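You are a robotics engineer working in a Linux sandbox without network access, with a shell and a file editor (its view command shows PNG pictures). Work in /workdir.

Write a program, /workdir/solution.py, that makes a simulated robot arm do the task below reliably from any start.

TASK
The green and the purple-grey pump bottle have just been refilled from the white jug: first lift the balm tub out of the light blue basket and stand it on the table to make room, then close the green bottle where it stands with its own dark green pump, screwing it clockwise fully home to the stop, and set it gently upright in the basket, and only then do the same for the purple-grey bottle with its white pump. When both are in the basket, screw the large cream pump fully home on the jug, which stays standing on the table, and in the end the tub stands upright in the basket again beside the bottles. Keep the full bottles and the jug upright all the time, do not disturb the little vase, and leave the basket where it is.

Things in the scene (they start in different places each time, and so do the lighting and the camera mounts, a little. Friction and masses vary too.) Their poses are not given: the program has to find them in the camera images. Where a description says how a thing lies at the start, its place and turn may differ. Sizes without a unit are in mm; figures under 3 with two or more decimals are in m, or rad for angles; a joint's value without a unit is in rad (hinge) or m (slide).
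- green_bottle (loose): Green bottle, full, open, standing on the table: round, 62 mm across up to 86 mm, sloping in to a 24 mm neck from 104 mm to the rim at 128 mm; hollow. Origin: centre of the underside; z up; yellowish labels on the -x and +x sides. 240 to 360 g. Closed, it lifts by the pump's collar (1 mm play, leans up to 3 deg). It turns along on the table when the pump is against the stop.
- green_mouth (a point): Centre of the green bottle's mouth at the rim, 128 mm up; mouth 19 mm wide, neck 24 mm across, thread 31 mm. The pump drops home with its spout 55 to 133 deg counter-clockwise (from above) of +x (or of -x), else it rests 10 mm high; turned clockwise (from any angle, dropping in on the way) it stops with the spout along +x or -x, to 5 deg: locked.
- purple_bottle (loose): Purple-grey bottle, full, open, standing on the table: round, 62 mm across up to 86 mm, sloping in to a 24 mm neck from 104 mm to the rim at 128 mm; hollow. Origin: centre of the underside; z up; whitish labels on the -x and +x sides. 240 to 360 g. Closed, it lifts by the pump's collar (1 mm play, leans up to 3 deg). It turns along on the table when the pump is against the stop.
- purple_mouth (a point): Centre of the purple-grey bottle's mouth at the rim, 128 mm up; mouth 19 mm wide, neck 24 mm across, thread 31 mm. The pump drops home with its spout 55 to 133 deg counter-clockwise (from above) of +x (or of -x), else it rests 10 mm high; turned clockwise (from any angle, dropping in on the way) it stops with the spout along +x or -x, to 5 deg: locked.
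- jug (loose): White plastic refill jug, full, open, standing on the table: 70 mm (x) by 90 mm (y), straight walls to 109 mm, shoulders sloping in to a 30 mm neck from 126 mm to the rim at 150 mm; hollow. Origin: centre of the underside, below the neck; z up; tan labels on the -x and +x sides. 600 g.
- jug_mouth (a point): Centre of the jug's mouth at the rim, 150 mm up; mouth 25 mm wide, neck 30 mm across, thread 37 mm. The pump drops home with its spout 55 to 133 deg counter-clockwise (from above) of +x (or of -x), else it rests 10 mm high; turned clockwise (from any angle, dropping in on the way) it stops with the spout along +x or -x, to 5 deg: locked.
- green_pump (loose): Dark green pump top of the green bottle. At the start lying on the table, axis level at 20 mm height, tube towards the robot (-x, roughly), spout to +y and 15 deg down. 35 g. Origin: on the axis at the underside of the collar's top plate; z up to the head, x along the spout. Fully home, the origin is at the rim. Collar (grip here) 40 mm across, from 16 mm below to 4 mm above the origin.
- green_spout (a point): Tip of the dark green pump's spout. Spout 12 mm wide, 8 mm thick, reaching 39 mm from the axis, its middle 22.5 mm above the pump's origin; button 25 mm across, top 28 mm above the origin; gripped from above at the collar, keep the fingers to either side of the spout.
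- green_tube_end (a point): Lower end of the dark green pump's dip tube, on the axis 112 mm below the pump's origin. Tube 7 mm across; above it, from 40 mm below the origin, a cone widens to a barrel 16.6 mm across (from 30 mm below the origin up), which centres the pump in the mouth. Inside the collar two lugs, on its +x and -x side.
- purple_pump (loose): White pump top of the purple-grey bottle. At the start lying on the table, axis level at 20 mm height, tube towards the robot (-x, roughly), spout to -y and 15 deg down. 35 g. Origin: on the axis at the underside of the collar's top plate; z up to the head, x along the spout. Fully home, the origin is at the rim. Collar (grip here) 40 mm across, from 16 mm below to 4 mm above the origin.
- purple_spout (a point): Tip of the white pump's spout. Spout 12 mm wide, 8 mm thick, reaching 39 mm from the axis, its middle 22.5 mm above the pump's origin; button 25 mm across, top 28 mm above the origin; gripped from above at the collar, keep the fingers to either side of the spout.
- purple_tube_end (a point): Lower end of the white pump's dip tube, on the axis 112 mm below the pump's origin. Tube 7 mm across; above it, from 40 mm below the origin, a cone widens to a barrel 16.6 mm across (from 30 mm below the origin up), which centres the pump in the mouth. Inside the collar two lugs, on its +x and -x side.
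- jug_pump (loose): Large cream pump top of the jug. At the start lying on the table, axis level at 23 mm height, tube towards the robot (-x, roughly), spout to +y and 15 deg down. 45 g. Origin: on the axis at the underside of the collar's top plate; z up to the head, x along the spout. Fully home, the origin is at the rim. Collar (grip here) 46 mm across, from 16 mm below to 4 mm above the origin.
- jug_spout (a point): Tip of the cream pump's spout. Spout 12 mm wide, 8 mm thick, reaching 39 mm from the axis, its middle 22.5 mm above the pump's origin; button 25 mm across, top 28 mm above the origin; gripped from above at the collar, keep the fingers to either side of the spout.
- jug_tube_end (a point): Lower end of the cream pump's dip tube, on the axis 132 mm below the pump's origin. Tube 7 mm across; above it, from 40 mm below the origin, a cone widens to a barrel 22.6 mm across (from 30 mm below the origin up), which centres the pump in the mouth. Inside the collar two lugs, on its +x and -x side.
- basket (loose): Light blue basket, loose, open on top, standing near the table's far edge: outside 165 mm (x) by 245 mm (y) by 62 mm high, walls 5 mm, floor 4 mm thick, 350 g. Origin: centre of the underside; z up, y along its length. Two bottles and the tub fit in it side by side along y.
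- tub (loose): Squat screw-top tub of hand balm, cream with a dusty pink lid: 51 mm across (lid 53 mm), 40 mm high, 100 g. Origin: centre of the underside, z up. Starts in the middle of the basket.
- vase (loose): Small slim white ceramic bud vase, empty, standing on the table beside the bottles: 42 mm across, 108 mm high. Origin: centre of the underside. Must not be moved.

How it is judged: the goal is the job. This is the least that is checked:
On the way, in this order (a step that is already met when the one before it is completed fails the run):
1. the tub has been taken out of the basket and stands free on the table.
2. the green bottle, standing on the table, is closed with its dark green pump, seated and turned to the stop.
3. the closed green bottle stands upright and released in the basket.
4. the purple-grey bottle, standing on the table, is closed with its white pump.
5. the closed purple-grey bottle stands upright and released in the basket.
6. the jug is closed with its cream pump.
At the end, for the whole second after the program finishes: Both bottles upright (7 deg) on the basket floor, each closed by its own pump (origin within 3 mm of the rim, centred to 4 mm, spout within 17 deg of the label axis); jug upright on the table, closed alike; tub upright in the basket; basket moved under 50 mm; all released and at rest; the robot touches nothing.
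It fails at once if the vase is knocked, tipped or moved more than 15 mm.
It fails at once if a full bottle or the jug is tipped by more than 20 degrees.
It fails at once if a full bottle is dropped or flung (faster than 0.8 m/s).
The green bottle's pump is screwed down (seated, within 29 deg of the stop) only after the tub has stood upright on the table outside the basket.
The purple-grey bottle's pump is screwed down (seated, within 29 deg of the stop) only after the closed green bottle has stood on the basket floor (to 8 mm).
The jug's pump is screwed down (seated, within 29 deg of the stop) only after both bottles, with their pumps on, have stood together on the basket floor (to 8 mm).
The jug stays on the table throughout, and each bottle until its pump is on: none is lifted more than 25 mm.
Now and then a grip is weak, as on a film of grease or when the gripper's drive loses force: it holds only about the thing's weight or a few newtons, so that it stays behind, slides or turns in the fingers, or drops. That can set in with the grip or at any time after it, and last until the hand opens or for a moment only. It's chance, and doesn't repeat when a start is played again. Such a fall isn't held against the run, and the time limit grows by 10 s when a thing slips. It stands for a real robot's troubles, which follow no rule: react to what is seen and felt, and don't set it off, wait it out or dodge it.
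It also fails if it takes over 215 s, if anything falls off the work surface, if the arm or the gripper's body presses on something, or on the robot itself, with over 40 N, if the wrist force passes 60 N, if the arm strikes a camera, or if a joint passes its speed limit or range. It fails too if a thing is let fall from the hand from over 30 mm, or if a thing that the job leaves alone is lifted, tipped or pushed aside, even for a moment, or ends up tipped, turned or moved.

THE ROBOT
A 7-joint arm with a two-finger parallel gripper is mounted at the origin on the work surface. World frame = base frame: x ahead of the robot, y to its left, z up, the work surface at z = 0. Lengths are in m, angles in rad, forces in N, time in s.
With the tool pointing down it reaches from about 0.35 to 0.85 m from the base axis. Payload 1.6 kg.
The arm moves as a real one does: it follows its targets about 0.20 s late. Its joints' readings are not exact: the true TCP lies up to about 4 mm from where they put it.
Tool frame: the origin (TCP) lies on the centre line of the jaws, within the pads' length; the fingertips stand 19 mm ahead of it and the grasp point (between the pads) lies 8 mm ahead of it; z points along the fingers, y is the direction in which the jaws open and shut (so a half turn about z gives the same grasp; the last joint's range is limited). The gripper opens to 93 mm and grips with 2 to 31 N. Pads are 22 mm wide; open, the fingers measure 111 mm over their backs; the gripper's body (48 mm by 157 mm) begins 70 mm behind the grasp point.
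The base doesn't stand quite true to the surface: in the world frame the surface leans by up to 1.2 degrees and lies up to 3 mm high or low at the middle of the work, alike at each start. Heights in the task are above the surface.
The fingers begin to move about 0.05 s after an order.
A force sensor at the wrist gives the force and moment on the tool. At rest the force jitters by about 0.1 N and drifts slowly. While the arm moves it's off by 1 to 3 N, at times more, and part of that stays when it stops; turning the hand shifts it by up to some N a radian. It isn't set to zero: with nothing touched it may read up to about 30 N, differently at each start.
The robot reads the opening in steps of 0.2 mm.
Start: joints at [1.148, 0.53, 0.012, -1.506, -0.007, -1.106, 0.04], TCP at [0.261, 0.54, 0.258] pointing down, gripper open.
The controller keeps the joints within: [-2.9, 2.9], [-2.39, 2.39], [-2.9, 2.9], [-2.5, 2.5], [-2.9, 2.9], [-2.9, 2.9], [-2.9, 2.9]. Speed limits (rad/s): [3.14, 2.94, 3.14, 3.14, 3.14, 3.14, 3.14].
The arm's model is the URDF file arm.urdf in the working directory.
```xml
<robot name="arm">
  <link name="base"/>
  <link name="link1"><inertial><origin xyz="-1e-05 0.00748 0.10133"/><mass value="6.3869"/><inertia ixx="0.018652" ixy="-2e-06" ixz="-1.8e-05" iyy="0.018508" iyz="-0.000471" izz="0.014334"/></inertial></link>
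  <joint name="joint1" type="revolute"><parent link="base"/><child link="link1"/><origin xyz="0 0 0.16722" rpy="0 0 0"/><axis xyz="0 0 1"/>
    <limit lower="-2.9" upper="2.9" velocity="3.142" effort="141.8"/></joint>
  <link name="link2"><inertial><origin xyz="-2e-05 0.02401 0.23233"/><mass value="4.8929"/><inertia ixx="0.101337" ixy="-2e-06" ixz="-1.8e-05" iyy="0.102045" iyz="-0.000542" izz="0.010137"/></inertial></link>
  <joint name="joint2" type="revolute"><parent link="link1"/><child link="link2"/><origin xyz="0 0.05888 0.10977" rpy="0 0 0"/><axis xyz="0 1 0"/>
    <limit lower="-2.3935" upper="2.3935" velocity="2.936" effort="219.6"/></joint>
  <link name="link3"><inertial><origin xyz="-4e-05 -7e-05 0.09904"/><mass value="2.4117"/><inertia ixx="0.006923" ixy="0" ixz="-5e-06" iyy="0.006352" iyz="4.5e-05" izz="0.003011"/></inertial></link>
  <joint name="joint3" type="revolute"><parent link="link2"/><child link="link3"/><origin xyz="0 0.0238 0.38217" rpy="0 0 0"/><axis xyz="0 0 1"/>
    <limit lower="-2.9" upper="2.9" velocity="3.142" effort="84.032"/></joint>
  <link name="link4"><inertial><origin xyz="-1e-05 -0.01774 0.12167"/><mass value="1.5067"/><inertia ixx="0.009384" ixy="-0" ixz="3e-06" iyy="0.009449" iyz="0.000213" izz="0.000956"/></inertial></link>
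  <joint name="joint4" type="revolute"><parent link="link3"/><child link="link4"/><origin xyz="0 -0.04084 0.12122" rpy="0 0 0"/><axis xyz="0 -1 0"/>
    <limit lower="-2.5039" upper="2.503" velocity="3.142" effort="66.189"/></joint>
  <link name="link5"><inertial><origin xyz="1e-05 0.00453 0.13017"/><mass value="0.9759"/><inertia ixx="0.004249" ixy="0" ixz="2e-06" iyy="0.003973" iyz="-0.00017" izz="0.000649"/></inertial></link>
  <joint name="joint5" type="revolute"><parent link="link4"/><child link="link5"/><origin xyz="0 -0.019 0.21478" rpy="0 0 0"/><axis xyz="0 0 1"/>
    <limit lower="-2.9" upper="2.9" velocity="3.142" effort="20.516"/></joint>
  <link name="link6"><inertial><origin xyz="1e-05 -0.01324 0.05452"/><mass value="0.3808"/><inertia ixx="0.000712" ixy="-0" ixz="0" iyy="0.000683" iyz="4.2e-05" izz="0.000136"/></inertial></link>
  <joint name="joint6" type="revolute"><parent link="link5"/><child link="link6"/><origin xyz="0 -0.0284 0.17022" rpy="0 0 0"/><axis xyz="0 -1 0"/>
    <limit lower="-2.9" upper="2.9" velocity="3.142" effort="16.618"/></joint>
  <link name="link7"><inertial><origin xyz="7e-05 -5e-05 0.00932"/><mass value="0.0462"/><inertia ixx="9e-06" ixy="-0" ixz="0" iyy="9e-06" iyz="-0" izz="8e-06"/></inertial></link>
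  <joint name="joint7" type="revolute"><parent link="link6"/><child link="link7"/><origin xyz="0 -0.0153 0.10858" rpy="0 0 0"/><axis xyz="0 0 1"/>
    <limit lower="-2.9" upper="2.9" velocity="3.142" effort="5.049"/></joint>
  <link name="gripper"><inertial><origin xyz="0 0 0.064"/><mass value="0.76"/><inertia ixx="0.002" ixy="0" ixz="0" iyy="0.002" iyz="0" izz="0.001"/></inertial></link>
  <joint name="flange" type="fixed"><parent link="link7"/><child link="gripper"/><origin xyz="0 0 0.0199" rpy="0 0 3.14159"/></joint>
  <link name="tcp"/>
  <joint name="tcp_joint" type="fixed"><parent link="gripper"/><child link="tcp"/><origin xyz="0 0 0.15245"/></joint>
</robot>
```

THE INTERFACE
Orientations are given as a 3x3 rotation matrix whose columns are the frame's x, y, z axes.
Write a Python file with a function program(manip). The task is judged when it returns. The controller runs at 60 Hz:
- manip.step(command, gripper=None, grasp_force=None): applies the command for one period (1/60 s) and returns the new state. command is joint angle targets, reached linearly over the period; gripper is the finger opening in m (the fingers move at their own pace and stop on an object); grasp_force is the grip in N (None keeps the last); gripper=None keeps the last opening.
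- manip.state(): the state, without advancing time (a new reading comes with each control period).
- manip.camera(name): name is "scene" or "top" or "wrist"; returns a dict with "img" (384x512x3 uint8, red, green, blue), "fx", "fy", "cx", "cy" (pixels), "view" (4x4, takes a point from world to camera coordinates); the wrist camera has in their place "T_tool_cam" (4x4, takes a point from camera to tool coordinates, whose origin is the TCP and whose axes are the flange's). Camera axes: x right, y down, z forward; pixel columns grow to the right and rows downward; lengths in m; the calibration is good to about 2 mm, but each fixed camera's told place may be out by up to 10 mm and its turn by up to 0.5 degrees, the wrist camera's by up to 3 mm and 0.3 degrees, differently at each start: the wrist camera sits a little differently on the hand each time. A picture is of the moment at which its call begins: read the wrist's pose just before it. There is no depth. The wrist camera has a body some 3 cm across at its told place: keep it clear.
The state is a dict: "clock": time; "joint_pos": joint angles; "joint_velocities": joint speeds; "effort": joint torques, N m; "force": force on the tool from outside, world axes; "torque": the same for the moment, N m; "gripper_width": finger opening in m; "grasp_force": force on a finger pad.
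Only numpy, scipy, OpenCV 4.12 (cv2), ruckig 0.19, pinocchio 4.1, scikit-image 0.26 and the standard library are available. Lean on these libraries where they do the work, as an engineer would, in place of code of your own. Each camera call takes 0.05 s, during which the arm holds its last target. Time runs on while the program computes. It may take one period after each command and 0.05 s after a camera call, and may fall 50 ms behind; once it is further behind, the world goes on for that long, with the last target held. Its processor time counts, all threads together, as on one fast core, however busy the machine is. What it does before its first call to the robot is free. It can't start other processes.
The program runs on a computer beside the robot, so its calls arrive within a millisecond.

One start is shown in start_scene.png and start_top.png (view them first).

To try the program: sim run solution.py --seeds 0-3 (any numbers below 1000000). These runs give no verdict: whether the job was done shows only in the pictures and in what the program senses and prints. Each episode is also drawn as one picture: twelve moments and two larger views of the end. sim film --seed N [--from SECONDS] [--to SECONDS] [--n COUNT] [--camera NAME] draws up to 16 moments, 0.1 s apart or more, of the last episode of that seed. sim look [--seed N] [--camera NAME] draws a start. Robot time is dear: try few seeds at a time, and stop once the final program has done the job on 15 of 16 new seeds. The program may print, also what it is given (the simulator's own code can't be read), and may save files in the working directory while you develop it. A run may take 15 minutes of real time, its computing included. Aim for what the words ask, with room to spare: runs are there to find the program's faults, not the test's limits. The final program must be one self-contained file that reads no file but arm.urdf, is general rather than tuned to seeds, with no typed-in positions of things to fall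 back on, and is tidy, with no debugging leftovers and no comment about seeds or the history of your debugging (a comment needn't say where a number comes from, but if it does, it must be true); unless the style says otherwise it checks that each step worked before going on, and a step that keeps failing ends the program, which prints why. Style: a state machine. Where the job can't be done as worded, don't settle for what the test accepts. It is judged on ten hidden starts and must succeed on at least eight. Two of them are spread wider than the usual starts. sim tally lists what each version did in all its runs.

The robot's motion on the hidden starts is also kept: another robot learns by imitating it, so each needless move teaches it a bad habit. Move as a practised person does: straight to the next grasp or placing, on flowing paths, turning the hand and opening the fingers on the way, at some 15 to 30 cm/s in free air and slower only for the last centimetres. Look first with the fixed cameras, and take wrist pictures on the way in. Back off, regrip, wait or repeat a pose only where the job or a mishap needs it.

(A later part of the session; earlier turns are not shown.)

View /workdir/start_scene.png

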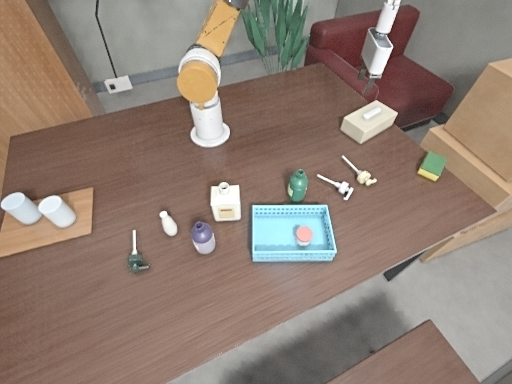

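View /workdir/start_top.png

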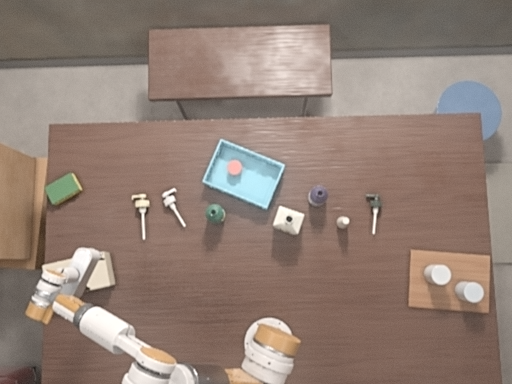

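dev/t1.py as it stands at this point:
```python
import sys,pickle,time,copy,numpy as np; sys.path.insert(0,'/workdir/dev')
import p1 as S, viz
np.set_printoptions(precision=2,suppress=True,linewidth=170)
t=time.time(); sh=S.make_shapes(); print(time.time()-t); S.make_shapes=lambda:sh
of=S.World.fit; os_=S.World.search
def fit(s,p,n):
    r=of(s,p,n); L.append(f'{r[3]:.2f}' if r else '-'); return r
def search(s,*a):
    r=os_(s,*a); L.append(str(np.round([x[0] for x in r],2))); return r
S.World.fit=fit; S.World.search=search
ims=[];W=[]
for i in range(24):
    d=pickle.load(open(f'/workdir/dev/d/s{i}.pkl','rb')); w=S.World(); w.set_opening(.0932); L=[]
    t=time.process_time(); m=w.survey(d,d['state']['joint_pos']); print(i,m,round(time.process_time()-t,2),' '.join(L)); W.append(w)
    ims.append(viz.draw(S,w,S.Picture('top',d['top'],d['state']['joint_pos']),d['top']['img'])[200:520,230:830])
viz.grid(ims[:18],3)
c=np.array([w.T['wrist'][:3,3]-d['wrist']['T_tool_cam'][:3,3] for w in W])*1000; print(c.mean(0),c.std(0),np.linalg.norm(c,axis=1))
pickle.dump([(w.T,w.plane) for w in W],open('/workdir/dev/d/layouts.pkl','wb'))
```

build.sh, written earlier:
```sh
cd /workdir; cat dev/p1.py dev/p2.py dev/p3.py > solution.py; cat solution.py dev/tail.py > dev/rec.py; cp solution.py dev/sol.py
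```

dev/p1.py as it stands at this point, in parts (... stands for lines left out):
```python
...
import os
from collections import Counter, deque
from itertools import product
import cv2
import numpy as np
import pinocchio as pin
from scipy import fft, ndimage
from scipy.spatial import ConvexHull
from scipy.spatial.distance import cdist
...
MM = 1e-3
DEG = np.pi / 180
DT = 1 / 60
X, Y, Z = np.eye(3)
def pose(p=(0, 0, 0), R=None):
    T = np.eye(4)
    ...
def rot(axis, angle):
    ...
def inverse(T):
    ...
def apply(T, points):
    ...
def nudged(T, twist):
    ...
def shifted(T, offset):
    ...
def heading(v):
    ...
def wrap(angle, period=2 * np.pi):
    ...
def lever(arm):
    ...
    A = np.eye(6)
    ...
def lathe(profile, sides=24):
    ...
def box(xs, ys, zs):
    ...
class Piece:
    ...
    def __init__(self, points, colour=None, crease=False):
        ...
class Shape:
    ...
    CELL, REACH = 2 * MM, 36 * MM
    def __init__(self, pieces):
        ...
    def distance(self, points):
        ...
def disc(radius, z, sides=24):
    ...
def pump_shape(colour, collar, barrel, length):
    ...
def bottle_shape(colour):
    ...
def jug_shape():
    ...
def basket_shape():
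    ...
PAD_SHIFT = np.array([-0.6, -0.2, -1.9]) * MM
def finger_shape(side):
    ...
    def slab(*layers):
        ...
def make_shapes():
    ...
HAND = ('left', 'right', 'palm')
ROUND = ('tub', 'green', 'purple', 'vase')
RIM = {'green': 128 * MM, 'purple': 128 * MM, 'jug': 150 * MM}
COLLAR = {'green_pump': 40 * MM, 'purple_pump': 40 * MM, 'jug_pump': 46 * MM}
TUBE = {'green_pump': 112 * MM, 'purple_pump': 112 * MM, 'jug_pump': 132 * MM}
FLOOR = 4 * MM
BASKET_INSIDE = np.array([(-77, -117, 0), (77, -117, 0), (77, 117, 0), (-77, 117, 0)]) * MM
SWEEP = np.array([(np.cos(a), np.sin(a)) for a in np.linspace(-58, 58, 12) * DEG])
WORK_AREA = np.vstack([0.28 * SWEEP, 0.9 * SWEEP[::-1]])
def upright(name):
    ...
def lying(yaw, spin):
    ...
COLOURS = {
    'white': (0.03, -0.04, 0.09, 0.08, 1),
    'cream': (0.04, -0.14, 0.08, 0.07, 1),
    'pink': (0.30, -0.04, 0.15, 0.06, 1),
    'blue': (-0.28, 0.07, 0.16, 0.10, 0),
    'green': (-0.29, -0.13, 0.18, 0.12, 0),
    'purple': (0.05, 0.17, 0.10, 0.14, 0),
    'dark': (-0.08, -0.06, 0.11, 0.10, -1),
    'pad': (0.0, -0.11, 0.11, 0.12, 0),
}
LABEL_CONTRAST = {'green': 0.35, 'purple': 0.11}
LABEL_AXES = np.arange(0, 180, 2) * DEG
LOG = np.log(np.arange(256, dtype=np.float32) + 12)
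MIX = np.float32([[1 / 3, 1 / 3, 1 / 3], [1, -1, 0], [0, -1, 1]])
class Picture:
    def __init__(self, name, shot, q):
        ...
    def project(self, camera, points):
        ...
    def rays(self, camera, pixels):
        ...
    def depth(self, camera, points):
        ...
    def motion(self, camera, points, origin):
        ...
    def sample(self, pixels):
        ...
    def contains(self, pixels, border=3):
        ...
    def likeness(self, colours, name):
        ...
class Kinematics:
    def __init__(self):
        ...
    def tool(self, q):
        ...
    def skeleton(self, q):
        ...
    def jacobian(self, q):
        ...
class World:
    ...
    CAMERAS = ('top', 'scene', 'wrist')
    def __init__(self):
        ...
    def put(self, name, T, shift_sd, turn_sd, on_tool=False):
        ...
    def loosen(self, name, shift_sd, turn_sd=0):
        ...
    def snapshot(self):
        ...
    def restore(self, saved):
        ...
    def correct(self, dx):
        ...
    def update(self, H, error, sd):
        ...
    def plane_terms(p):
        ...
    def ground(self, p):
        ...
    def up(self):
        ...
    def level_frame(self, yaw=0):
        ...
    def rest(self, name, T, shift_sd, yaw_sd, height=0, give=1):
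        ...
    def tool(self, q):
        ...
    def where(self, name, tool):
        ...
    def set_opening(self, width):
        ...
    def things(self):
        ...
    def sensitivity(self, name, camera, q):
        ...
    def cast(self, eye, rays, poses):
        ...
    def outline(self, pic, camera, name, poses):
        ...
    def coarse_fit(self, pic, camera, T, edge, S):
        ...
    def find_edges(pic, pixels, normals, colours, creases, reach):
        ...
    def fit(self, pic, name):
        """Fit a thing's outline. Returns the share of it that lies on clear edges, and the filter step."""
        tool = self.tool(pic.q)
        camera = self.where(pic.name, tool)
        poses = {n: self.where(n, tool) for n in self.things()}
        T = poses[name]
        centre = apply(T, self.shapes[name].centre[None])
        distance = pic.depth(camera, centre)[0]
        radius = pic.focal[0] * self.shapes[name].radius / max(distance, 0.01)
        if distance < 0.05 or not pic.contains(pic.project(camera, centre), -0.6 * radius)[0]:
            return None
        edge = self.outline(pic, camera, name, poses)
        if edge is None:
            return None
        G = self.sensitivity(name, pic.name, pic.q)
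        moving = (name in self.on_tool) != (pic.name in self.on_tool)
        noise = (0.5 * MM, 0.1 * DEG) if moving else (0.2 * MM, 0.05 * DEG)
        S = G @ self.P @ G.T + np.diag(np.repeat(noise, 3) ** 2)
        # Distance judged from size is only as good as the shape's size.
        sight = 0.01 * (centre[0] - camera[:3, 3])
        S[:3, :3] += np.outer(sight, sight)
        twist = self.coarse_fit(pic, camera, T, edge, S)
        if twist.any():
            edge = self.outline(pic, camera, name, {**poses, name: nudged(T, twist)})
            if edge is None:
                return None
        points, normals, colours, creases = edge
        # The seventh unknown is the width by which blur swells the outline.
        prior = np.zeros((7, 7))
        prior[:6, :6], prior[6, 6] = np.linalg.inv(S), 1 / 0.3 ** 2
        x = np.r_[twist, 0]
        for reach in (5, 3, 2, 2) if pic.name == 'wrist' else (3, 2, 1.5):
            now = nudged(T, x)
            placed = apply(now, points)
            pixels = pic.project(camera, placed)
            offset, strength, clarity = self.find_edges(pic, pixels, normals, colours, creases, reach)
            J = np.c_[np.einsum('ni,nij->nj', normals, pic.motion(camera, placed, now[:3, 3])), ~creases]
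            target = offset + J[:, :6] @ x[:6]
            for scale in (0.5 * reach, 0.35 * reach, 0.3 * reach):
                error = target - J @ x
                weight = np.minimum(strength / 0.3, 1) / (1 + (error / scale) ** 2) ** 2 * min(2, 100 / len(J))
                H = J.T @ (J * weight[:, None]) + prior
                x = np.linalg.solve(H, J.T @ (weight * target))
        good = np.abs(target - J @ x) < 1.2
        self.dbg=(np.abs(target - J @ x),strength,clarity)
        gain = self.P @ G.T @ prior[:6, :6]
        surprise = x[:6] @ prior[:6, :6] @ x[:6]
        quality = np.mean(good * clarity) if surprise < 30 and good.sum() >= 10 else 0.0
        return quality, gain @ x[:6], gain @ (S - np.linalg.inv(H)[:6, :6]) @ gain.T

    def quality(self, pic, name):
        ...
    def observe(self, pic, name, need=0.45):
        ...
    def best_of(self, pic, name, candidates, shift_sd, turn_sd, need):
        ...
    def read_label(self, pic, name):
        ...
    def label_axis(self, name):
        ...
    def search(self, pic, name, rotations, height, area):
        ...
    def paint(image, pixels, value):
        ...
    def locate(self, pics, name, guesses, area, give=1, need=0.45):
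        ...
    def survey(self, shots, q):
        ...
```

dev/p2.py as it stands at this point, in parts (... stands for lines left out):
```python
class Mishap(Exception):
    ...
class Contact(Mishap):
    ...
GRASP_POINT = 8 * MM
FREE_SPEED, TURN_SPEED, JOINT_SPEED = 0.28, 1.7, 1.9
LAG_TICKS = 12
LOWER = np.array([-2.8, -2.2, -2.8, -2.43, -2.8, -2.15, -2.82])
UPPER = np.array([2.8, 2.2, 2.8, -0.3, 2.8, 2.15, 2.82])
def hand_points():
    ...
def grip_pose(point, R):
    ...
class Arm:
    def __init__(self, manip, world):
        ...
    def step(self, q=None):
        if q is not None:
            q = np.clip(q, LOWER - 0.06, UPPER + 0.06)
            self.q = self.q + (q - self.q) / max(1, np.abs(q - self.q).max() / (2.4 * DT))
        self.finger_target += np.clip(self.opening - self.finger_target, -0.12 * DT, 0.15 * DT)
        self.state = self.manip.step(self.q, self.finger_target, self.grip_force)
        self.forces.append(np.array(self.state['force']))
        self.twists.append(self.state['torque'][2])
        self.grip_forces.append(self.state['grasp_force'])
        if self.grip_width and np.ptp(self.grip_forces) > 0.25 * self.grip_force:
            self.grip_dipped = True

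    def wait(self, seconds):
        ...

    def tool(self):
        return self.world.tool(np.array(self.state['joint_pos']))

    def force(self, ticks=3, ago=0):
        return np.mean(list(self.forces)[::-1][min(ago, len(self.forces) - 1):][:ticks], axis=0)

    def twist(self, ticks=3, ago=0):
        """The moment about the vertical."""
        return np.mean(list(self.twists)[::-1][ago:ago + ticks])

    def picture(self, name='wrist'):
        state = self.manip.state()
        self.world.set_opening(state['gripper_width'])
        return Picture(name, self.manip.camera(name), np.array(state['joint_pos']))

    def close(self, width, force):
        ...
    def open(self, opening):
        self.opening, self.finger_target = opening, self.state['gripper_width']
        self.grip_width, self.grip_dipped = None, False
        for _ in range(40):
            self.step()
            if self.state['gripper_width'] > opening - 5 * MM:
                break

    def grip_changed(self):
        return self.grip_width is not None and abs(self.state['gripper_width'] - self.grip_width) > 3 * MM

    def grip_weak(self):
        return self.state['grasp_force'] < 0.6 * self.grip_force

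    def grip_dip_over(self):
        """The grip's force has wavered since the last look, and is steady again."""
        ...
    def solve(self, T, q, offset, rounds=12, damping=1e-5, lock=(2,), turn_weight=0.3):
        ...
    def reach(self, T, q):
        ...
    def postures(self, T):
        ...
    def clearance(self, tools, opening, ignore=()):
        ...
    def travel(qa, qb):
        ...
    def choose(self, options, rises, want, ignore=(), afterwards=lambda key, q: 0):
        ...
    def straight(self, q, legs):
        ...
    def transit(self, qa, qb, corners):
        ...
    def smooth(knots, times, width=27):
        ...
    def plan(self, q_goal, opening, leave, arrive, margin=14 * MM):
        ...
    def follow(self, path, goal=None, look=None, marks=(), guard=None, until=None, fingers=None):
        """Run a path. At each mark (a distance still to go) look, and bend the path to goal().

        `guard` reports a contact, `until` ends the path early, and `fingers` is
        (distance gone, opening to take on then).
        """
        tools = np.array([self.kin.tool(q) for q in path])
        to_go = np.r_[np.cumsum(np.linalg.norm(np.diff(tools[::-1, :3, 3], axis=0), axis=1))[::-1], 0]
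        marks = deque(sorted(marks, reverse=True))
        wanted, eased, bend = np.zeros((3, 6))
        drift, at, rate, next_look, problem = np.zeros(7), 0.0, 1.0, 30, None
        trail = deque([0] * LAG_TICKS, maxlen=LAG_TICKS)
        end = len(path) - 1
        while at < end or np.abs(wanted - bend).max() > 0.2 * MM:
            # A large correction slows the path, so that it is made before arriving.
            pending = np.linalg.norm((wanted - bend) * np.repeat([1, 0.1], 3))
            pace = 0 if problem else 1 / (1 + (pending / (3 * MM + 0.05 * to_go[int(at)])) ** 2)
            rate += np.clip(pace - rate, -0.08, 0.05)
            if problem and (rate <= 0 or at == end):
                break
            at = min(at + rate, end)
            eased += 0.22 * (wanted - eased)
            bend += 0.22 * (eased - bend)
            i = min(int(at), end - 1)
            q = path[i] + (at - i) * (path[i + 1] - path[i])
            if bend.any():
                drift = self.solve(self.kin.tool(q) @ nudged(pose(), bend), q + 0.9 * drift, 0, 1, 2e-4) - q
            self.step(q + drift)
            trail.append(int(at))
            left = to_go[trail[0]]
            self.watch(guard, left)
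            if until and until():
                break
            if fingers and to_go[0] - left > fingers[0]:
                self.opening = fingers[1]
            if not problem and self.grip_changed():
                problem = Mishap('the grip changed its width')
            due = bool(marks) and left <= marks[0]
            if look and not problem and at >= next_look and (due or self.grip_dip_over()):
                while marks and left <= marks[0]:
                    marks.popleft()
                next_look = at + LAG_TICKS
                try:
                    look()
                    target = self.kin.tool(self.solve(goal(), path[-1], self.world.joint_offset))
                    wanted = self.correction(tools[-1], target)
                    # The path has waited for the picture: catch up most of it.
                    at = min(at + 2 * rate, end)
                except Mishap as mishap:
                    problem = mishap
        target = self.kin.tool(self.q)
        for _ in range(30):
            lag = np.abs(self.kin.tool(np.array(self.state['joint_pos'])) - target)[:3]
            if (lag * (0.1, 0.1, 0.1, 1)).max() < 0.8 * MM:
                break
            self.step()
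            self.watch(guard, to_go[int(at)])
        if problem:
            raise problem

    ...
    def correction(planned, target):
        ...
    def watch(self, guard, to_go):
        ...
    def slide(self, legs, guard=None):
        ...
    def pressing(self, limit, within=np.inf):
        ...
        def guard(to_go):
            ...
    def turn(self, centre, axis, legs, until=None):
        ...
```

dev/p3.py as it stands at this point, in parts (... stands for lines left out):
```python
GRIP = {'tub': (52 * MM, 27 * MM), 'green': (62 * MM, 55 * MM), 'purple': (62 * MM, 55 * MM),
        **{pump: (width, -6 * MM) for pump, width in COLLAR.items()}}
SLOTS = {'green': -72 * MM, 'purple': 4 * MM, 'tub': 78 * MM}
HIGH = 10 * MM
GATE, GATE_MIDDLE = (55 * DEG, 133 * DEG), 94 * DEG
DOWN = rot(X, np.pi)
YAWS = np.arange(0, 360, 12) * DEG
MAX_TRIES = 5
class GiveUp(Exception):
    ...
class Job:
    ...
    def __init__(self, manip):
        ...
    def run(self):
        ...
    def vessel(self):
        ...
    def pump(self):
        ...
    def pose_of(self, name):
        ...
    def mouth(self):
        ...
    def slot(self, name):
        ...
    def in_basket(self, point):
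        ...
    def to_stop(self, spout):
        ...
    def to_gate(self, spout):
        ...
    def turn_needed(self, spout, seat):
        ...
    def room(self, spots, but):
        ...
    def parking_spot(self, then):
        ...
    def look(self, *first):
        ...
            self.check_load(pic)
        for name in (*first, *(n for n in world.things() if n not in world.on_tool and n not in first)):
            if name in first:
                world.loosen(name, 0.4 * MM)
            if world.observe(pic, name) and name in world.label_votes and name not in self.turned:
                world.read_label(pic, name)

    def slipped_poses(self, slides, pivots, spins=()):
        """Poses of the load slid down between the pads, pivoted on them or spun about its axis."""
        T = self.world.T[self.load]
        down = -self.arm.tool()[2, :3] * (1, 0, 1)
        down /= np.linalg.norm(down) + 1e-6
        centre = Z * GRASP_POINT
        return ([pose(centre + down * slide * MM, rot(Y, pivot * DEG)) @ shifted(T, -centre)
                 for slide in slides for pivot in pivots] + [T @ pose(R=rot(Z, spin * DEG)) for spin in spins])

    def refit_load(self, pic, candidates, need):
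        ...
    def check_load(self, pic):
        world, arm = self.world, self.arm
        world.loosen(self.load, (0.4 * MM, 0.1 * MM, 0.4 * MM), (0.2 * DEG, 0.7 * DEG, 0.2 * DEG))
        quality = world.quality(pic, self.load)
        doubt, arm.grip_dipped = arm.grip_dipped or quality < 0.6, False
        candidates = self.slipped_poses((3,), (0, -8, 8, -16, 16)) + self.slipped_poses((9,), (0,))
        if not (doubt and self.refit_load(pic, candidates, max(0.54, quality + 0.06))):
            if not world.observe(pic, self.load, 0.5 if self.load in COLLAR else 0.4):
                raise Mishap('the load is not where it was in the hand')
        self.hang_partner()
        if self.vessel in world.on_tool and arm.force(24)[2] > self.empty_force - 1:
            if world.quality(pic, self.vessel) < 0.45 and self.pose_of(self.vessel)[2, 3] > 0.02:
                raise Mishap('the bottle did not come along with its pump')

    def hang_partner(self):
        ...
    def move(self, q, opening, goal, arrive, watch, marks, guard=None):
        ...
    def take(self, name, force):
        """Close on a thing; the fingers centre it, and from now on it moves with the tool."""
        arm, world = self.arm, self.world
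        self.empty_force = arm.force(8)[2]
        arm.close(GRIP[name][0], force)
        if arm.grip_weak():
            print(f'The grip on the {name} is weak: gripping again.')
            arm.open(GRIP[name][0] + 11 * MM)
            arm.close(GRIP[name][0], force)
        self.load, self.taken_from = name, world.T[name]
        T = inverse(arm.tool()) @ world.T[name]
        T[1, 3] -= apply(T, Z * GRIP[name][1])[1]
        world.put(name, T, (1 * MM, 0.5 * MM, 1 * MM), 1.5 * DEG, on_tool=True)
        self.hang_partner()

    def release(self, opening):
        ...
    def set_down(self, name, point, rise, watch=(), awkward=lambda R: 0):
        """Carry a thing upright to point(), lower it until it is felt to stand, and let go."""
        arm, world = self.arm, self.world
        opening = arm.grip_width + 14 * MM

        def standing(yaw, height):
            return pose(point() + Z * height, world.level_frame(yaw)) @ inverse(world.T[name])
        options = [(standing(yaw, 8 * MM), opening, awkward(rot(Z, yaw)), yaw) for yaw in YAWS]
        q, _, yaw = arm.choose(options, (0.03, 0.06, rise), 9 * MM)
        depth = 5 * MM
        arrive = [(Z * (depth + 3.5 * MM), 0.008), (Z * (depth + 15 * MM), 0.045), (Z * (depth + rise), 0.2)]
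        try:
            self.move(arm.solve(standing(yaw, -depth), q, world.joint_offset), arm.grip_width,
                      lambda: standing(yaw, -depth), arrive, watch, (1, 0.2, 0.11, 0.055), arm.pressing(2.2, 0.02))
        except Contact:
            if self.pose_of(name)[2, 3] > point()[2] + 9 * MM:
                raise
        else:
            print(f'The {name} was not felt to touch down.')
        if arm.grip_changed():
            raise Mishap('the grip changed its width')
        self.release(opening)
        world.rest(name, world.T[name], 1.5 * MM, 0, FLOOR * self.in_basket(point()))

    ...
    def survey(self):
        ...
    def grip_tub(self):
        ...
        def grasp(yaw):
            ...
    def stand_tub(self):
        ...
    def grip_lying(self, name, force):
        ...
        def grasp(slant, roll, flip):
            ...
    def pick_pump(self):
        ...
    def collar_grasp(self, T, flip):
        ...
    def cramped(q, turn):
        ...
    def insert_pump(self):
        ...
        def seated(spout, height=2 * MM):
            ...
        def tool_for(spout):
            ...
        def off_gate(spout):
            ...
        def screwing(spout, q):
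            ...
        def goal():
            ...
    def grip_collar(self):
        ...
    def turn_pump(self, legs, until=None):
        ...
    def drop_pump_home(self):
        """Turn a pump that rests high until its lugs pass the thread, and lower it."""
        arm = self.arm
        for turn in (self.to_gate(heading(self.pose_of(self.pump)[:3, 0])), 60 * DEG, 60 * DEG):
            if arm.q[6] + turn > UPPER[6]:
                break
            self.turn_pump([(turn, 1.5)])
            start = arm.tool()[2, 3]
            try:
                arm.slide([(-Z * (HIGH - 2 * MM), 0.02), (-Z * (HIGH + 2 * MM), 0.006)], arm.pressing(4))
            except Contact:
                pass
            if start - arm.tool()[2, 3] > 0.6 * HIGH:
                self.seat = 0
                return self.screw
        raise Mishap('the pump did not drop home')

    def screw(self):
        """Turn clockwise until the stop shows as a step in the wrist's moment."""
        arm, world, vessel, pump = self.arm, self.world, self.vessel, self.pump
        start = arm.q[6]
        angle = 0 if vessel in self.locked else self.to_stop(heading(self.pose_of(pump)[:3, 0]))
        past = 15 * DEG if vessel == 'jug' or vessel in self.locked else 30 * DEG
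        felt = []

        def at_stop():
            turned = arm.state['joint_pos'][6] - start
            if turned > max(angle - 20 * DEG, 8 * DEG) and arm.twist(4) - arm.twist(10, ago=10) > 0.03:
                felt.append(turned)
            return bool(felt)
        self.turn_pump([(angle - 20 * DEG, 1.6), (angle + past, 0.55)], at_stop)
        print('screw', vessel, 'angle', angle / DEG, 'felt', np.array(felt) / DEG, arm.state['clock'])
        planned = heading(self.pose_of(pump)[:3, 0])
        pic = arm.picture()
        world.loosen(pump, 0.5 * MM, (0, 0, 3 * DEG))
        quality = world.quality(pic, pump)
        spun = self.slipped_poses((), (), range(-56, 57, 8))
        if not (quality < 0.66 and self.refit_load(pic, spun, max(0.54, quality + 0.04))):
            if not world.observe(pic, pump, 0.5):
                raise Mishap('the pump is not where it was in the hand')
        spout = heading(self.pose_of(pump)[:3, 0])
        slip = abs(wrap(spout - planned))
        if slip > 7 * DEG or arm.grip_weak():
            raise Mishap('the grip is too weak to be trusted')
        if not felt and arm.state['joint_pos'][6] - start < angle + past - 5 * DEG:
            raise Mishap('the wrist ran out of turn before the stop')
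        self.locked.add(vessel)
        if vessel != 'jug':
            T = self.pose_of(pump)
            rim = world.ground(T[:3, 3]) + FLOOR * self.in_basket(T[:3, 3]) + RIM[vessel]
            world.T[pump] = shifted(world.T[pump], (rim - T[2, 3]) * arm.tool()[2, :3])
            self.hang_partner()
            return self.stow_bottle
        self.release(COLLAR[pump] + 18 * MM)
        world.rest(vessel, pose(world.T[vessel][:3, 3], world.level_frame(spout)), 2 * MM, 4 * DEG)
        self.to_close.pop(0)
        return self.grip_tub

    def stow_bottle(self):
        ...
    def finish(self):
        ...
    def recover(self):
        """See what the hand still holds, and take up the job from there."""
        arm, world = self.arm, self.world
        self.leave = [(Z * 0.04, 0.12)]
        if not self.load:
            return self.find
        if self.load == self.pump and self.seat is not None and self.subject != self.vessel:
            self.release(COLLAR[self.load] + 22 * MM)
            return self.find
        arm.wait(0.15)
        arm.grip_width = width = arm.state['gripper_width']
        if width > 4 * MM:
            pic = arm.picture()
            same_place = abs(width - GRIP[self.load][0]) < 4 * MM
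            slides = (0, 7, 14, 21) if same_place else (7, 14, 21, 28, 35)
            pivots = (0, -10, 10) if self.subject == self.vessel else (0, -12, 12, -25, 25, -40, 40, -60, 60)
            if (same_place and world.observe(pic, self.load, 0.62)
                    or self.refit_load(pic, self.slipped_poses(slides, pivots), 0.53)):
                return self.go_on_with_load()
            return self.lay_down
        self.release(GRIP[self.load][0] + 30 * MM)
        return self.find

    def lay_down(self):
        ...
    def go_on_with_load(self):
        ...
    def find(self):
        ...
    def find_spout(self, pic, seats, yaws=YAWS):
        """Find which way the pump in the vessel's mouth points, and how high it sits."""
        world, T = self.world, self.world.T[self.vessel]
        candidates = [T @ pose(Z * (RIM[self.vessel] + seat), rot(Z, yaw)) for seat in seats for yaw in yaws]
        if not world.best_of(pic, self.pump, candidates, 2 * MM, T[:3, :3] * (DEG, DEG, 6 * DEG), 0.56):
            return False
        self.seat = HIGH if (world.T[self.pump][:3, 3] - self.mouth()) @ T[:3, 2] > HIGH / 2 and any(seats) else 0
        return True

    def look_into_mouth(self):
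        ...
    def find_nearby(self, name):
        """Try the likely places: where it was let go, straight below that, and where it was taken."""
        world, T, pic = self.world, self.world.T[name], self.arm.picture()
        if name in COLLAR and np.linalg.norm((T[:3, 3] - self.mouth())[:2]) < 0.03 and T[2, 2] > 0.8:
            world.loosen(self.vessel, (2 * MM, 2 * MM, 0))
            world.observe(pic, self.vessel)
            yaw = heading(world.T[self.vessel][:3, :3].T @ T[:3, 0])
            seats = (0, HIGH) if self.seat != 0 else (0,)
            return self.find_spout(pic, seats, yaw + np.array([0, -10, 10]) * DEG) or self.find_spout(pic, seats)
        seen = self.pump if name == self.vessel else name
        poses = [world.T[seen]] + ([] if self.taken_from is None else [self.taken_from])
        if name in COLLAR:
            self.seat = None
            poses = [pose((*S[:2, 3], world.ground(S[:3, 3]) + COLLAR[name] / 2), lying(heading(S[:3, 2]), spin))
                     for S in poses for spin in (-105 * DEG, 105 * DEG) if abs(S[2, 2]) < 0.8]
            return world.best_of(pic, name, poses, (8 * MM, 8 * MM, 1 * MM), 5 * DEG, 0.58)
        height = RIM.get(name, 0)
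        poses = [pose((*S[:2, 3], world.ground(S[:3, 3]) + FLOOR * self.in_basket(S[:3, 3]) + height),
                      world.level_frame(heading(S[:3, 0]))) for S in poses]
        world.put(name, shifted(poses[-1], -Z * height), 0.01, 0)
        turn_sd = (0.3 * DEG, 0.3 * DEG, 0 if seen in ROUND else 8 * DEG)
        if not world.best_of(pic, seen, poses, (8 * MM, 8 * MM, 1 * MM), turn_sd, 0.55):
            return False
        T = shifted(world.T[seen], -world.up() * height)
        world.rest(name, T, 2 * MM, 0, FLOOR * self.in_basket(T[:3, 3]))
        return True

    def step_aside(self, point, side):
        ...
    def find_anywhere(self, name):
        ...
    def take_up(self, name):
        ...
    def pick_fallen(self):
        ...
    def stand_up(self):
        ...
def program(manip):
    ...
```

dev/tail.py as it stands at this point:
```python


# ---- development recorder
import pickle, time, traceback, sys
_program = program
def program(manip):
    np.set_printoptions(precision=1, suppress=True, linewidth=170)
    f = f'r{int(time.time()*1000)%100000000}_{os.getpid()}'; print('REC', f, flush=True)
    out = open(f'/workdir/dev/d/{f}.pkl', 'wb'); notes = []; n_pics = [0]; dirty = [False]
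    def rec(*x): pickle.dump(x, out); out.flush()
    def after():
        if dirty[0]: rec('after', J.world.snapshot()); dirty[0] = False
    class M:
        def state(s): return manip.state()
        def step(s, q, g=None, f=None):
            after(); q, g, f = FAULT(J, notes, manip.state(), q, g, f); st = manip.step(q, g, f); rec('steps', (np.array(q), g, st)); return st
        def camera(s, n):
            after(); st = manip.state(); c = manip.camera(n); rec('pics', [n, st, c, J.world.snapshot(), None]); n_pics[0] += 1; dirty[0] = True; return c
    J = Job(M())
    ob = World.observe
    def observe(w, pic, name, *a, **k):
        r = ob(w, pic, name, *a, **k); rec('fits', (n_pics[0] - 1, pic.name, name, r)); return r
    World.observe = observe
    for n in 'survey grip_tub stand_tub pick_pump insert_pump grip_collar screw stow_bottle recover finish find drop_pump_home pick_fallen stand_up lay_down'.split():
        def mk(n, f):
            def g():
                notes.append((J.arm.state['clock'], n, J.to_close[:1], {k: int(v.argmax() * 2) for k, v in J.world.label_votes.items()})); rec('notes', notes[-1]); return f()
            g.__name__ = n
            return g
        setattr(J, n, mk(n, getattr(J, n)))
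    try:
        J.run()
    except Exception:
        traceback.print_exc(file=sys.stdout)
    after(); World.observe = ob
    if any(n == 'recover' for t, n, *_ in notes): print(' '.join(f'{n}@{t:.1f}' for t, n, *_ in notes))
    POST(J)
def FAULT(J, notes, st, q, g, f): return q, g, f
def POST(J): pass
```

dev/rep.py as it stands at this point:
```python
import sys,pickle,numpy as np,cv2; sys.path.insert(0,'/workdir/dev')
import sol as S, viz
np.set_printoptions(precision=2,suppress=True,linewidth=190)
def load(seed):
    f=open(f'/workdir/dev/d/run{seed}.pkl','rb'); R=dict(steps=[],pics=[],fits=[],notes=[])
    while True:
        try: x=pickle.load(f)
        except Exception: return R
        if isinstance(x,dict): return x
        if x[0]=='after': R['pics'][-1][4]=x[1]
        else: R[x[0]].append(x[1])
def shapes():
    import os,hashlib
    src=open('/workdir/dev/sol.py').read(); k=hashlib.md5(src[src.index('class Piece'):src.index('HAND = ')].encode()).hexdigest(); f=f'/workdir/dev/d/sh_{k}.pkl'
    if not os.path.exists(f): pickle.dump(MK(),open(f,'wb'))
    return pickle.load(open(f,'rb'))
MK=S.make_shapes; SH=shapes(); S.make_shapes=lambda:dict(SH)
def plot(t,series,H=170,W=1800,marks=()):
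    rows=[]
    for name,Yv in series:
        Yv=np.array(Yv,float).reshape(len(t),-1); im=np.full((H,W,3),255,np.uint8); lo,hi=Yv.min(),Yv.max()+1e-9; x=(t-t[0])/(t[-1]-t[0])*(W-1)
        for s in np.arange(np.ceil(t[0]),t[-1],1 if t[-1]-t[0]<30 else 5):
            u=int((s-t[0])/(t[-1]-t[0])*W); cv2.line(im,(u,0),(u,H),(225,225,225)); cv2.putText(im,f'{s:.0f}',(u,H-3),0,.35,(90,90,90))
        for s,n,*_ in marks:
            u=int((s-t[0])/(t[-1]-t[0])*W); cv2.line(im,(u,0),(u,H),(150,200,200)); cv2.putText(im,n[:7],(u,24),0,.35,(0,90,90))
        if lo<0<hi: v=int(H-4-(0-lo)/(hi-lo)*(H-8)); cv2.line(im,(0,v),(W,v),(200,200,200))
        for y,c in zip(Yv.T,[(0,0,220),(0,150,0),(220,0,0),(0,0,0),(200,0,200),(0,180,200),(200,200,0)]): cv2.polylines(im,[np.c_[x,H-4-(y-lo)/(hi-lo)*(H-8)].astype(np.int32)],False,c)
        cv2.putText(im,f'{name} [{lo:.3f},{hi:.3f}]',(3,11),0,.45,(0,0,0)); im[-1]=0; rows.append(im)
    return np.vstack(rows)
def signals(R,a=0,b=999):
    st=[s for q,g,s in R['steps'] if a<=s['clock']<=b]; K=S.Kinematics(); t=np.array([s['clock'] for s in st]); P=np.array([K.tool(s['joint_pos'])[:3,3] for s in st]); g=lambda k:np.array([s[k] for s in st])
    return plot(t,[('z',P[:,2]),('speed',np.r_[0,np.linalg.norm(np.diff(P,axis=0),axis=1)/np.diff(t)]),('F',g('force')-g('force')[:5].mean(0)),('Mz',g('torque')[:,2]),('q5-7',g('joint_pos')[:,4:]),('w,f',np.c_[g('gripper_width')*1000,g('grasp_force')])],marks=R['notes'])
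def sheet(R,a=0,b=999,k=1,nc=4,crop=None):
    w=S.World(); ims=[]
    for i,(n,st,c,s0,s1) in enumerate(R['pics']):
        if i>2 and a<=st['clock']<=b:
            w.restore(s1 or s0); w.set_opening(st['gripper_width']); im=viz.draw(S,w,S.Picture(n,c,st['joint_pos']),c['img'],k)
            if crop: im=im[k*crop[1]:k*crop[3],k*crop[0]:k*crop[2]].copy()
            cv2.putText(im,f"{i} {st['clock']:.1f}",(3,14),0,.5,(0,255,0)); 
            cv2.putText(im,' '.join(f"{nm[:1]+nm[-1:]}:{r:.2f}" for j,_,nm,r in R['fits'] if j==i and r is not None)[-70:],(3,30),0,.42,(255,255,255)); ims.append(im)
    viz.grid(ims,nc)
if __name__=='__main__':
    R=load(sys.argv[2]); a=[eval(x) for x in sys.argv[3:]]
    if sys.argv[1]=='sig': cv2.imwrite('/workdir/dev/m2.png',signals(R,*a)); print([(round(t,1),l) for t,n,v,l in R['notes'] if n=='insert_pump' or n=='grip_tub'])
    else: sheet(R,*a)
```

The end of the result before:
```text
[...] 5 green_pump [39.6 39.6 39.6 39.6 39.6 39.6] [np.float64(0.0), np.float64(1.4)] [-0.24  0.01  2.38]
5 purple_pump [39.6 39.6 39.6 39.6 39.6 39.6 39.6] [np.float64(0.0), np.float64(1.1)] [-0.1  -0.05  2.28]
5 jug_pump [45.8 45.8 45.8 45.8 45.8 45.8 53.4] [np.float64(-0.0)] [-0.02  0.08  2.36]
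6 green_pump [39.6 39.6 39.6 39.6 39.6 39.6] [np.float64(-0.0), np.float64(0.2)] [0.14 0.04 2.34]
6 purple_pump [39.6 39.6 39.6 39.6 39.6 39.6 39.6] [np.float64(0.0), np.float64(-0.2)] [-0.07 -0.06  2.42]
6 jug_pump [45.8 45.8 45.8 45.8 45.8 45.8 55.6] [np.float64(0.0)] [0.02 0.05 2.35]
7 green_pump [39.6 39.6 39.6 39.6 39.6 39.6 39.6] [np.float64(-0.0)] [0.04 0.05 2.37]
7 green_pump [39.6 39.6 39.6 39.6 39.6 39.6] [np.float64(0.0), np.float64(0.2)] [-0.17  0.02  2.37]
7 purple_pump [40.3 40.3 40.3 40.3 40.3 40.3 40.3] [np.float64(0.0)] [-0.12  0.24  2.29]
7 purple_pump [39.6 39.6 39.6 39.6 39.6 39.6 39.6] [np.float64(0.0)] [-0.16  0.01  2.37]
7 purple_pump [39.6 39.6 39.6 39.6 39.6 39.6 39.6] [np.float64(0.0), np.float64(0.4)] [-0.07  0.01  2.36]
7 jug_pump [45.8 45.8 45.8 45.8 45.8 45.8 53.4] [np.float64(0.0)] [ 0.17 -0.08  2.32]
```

```bash
cd /workdir; cat > dev/tq.py <<'E'
import sys; sys.path.insert(0,'/workdir/dev')
from rep import *
ims=[]
for seed in eval(sys.argv[1]):
    R=load(seed); N=R['notes']
    for a,b in zip(N,N[1:]):
        if a[1]=='screw':
            st=[s for q,g,s in R['steps'] if a[0]-.1<s['clock']<b[0]]; t=np.array([s['clock'] for s in st]); q7=np.degrees([s['joint_pos'][6] for s in st]); q7-=q7[0]
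            M=np.array([s['torque'][2] for s in st]); F=np.array([s['force'][2] for s in st])
            ims.append(plot(t,[(f'{seed} {a[2][0]} {q7[-1]:.0f}deg',np.c_[M-M[:4].mean(),q7/1000,(F-F[-1])/100])],H=200,W=400))
viz.grid(ims,4)
E
python3 dev/tq.py '[0,3,4,5,6,7]'; python3 dev/rep.py sig 6 | cut -c1-400;  python3 dev/rep.py sig 7 | cut -c1-400
```

View /workdir/dev/m.png

```text
[(0.4, {'green': 4, 'purple': 12}), (9.8, {'green': 4, 'purple': 12}), (28.1, {'green': 8, 'purple': 22}), (31.6, {'green': 8, 'purple': 22}), (32.7, {'green': 8, 'purple': 22}), (50.0, {'green': 8, 'purple': 22}), (52.9, {'green': 8, 'purple': 22}), (62.5, {'green': 8, 'purple': 22})]
[(0.4, {'green': 38, 'purple': 156}), (11.1, {'green': 34, 'purple': 156}), (32.7, {'green': 36, 'purple': 158}), (61.2, {'green': 36, 'purple': 158}), (71.0, {'green': 36, 'purple': 158})]
```

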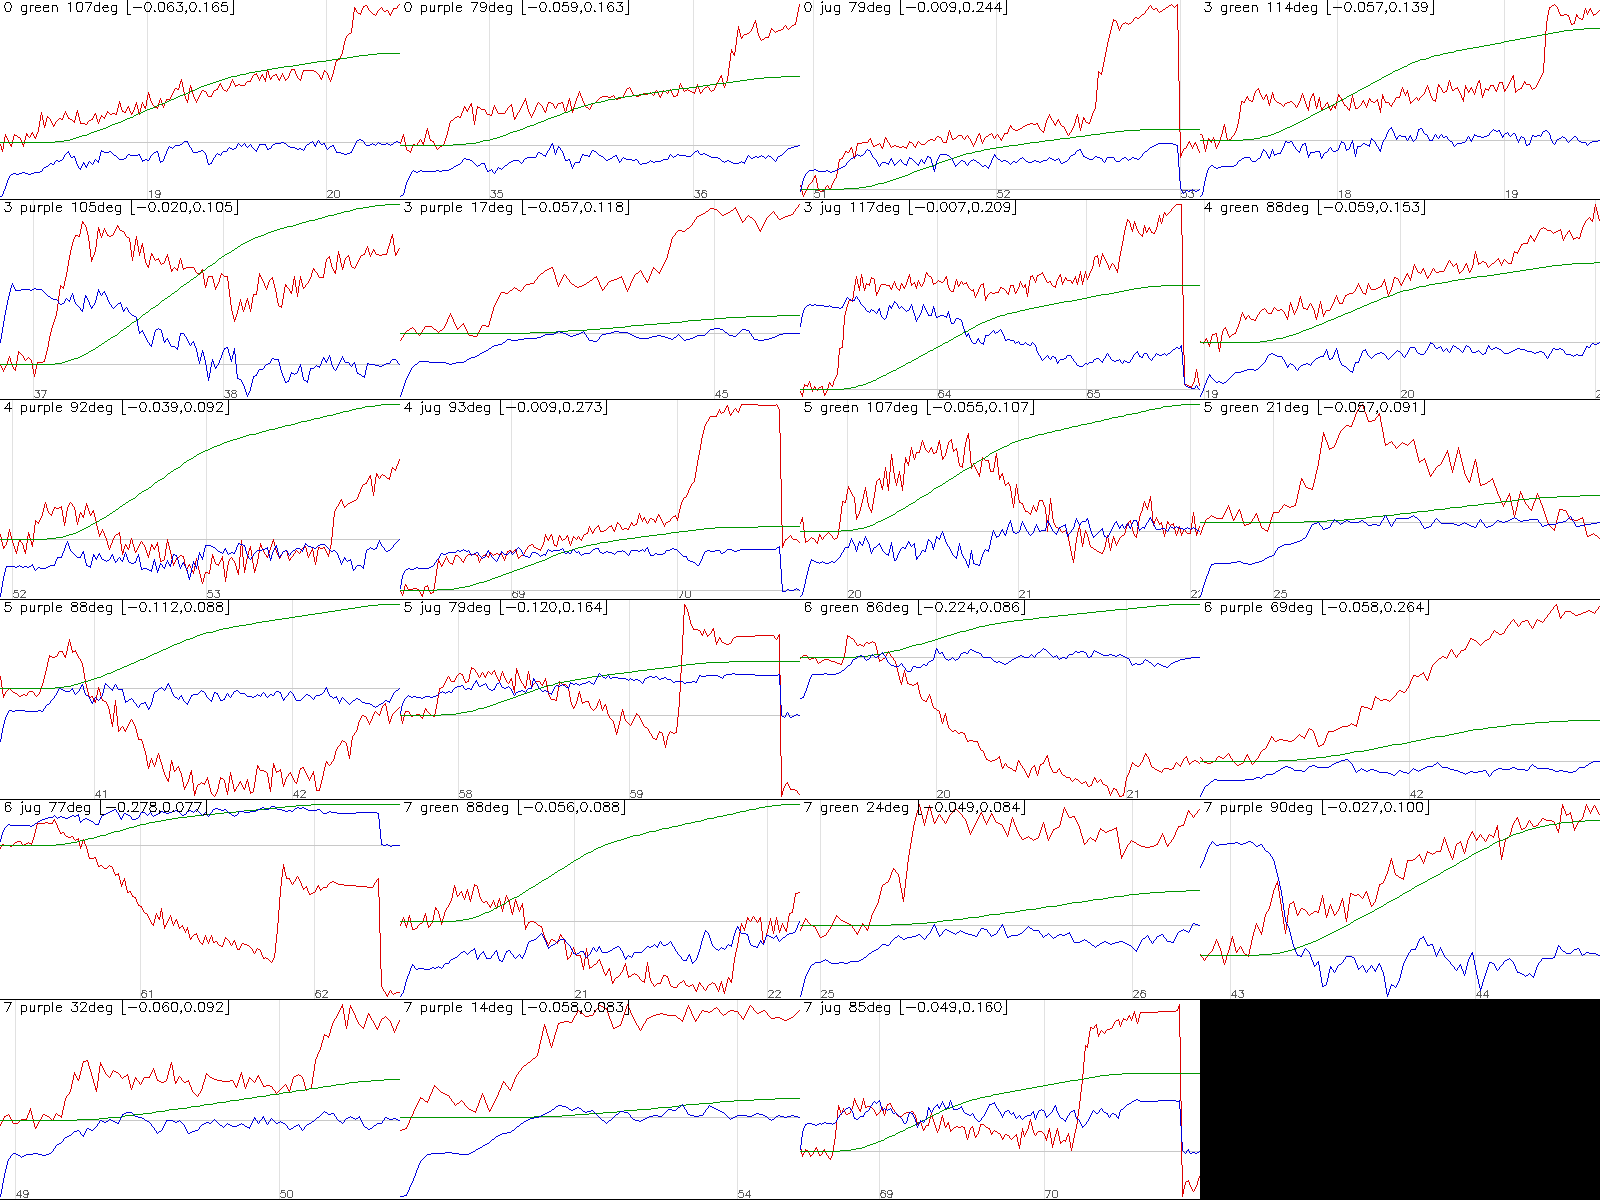

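```bash
cd /workdir; python3 - <<'E'
def sub(s,a,b):
    assert s.count(a)==1,(s.count(a),a); return s.replace(a,b)
s=open('dev/p1.py').read()
s=sub(s,"        self.dbg=(np.abs(target - J @ x),strength,clarity)\n","")
open('dev/p1.py','w').write(s)
s=open('dev/p2.py').read()
old=s[s.index("    def twist(self"):s.index("    def picture(")]
s=sub(s,old,'''    def twist_step(self):
        """The latest rise of the moment about the vertical, over its drift with the hand's turn."""
        angle, moment = np.transpose(self.twists)
        before, now = slice(-36, -9), slice(-4, None)
        spread = angle[before] - angle[before].mean()
        slope = spread @ moment[before] / (spread @ spread + 1e-3)
        return moment[now].mean() - moment[before].mean() - slope * (angle[now].mean() - angle[before].mean())

''')
s=sub(s,"self.twists.append(self.state['torque'][2])","self.twists.append((self.state['joint_pos'][6], self.state['torque'][2]))")
s=sub(s,'''    def grip_changed(self):
        return self.grip_width is not None and abs(self.state['gripper_width'] - self.grip_width) > 3 * MM
''','''    def grip_lost(self):
        """The fingers have moved on their load, or press it no longer."""
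        if self.grip_width is None:
            return False
        slack = len(self.grip_forces) == self.grip_forces.maxlen and max(self.grip_forces) < 1.5
        return slack or abs(self.state['gripper_width'] - self.grip_width) > 3 * MM
''')
s=sub(s,"self.grip_changed():\n                problem = Mishap('the grip changed its width')","self.grip_lost():\n                problem = Mishap('the grip gave way')")
open('dev/p2.py','w').write(s)
s=open('dev/p3.py').read()
s=sub(s,"arm.grip_changed():\n            raise Mishap('the grip changed its width')","abs(arm.state['gripper_width'] - arm.grip_width) > 3 * MM:\n            raise Mishap('the grip gave way')")
old=s[s.index("        doubt, arm.grip_dipped ="):s.index("        self.hang_partner()\n        if self.vessel in world.on_tool")]
s=sub(s,old,'''        doubt, arm.grip_dipped = arm.grip_dipped or quality < 0.56, False
        candidates = self.slipped_poses((3,), (0, -8, 8, -16, 16)) + self.slipped_poses((9,), (0,))
        if not (doubt and self.refit_load(pic, candidates, max(0.55, quality + 0.07))):
            if quality < (0.43 if self.load in COLLAR else 0.3):
                raise Mishap('the load is not where it was in the hand')
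            world.observe(pic, self.load)
''')
s=sub(s,'''    def slipped_poses(self, slides, pivots, spins=()):
        """Poses of the load slid down between the pads, pivoted on them or spun about its axis."""''','''    def slipped_poses(self, slides, pivots):
        """Poses of the load after sliding down between the pads (mm) and pivoting on them (degrees)."""''')
s=sub(s,'''        return ([pose(centre + down * slide * MM, rot(Y, pivot * DEG)) @ shifted(T, -centre)
                 for slide in slides for pivot in pivots] + [T @ pose(R=rot(Z, spin * DEG)) for spin in spins])''','''        return [pose(centre + down * slide * MM, rot(Y, pivot * DEG)) @ shifted(T, -centre)
                for slide in slides for pivot in pivots]''')
old=s[s.index("        start = arm.q[6]\n        angle = 0"):s.index("        if vessel != 'jug':\n")]
s=sub(s,old,'''        start = arm.q[6]
        angle = 0 if vessel in self.locked else max(self.to_stop(heading(self.pose_of(pump)[:3, 0])), 0)
        # A pump seen at its stop already is only tightened: no step can be told from the start of the turn.
        tightening = angle < 12 * DEG
        past = 14 * DEG if tightening or vessel == 'jug' else 25 * DEG
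        felt = []

        def turned():
            return arm.state['joint_pos'][6] - start

        def at_stop():
            if not tightening and turned() > angle - 8 * DEG and arm.twist_step() > 0.02:
                felt.append(turned())
            return bool(felt) and turned() > angle + 2 * DEG
        self.turn_pump([(angle - 22 * DEG, 1.6), (angle + past, 0.55)], at_stop)
        print('screw', vessel, 'angle', angle / DEG, 'felt', np.array(felt[:1]) / DEG, turned() / DEG, arm.state['clock'])
        on_time = felt and felt[0] < angle + 16 * DEG
        if not (on_time or tightening and turned() > angle + past - 3 * DEG):
            raise Mishap('the stop was not felt where it should be')
        if arm.grip_weak() and (tightening or vessel != 'jug'):
            raise Mishap('the grip is too weak to be trusted')
        self.locked.add(vessel)
''')
s=sub(s,"        world.rest(vessel, pose(world.T[vessel][:3, 3], world.level_frame(spout)), 2 * MM, 4 * DEG)","        spout = heading(world.T[pump][:3, 0])\n        world.rest(vessel, pose(world.T[vessel][:3, 3], world.level_frame(spout)), 2 * MM, 4 * DEG)")
s=sub(s,"        self.turn_pump([(turn, 1.5)])","        self.turn_pump([(turn, 1.5)])") if False else s
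s=sub(s,"same_place and world.observe(pic, self.load, 0.62)","same_place and world.observe(pic, self.load, 0.58)")
s=sub(s,"self.slipped_poses(slides, pivots), 0.53)","self.slipped_poses(slides, pivots), 0.52)")
s=sub(s,'''        if width > 4 * MM:
            pic''','''        if width > 4 * MM and arm.state['grasp_force'] > 1.5:
            pic''')
s=sub(s,"(DEG, DEG, 6 * DEG), 0.56)","(DEG, DEG, 6 * DEG), 0.54)")
s=sub(s,"5 * DEG, 0.58)","5 * DEG, 0.54)")
open('dev/p3.py','w').write(s)
s=open('dev/tail.py').read()
s=s.replace("rec('pics', [n, st, c, J.world.snapshot(), None])","pickle.dump(c, open(f'/workdir/dev/d/img/{f}_{n_pics[0]}', 'wb')); rec('pics', [n, st, f'/workdir/dev/d/img/{f}_{n_pics[0]}', J.world.snapshot(), None])")
open('dev/tail.py','w').write(s)
s=open('dev/rep.py').read()
s=s.replace("        if x[0]=='after'","        if x[0]=='pics' and isinstance(x[1][2],str): x[1][2]=pickle.load(open(x[1][2],'rb'))\n        if x[0]=='after'")
open('dev/rep.py','w').write(s)
E
mkdir -p dev/d/img; df -h /workdir | tail -1; sh dev/build.sh; OMP_NUM_THREADS=1 python3 dev/t1.py | sed -n '2,3p;14,17p;23p;26p'; cat > dev/tq2.py <<'E'
import sys; sys.path.insert(0,'/workdir/dev')
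from rep import *
class A: pass
for seed in eval(sys.argv[1]):
    R=load(seed); N=R['notes']
    for a,b in zip(N,N[1:]):
        if a[1]=='screw':
            st=[s for q,g,s in R['steps'] if a[0]-1<s['clock']<b[0]-(.3 if a[2][0]=='jug' else 0)]; tw=[(s['joint_pos'][6],s['torque'][2]) for s in st]; q=np.degrees([x[0] for x in tw]); q-=q[55]; o=A(); v=[]
            if q[-1]<50: continue
            for i in range(60,len(tw)): o.twists=tw[i-60:i+1]; v.append(S.Arm.twist_step(o))
            v=np.array(v); q=q[60:]; pre=(q>q[-1]-35)&(q<q[-1]-11); post=q>=q[-1]-11
            print(seed,a[2][0],'end %.0f'%q[-1],'pre max %.3f'%v[pre].max(),'peak %.3f at %.0f'%(v[post].max(),q[post][v[post].argmax()]))
E
python3 dev/tq2.py 'range(8)'
```

```text
/dev/vda        252G  2.9G   79G   4% /
0 green end 107 pre max 0.012 peak 0.071 at 104
0 purple end 79 pre max 0.008 peak 0.061 at 75
0 jug end 78 pre max 0.015 peak 0.124 at 76
1 green end 107 pre max 0.051 peak 0.038 at 96
1 purple end 136 pre max 0.060 peak 0.011 at 136
1 jug end 142 pre max 0.010 peak 0.118 at 138
2 green end 115 pre max 0.008 peak 0.033 at 111
2 purple end 89 pre max 0.007 peak 0.056 at 85
3 green end 114 pre max 0.007 peak 0.077 at 110
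3 purple end 105 pre max 0.018 peak 0.014 at 95
3 jug end 116 pre max 0.018 peak 0.033 at 113
4 green end 88 pre max 0.007 peak 0.027 at 84
4 purple end 92 pre max 0.013 peak 0.034 at 89
4 jug end 92 pre max 0.008 peak 0.120 at 91
5 green end 107 pre max 0.014 peak 0.042 at 102
5 purple end 88 pre max 0.026 peak 0.045 at 86
5 jug end 79 pre max 0.007 peak 0.194 at 75
6 green end 86 pre max 0.025 peak 0.070 at 82
6 purple end 69 pre max 0.018 peak 0.004 at 67
6 jug end 77 pre max 0.019 peak 0.151 at 74
7 green end 88 pre max 0.006 peak 0.053 at 85
7 purple end 90 pre max 0.005 peak 0.007 at 89
7 jug end 84 pre max 0.009 peak 0.119 at 81
Traceback (most recent call last):
  File "/workdir/dev/t1.py", line 14, in <module>
    t=time.process_time(); m=w.survey(d,d['state']['joint_pos']); print(i,m,round(time.process_time()-t,2),' '.join(L)); W.append(w)
                             ~~~~~~~~^^^^^^^^^^^^^^^^^^^^^^^^^^^
  File "/workdir/dev/p1.py", line 735, in survey
    if not self.locate((top, scene), name, [guess], area):
           ~~~~~~~~~~~^^^^^^^^^^^^^^^^^^^^^^^^^^^^^^^^^^^
  File "/workdir/dev/p1.py", line 711, in locate
    qualities = [self.observe(pic, name) for pic in pics]
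                 ~~~~~~~~~~~~^^^^^^^^^^^
  File "/workdir/dev/p1.py", line 590, in observe
    result = self.fit(pic, name)
  File "/workdir/dev/t1.py", line 7, in fit
    r=of(s,p,n); L.append(f'{r[3]:.2f}' if r else '-'); return r
                             ~^^^
IndexError: tuple index out of range
```

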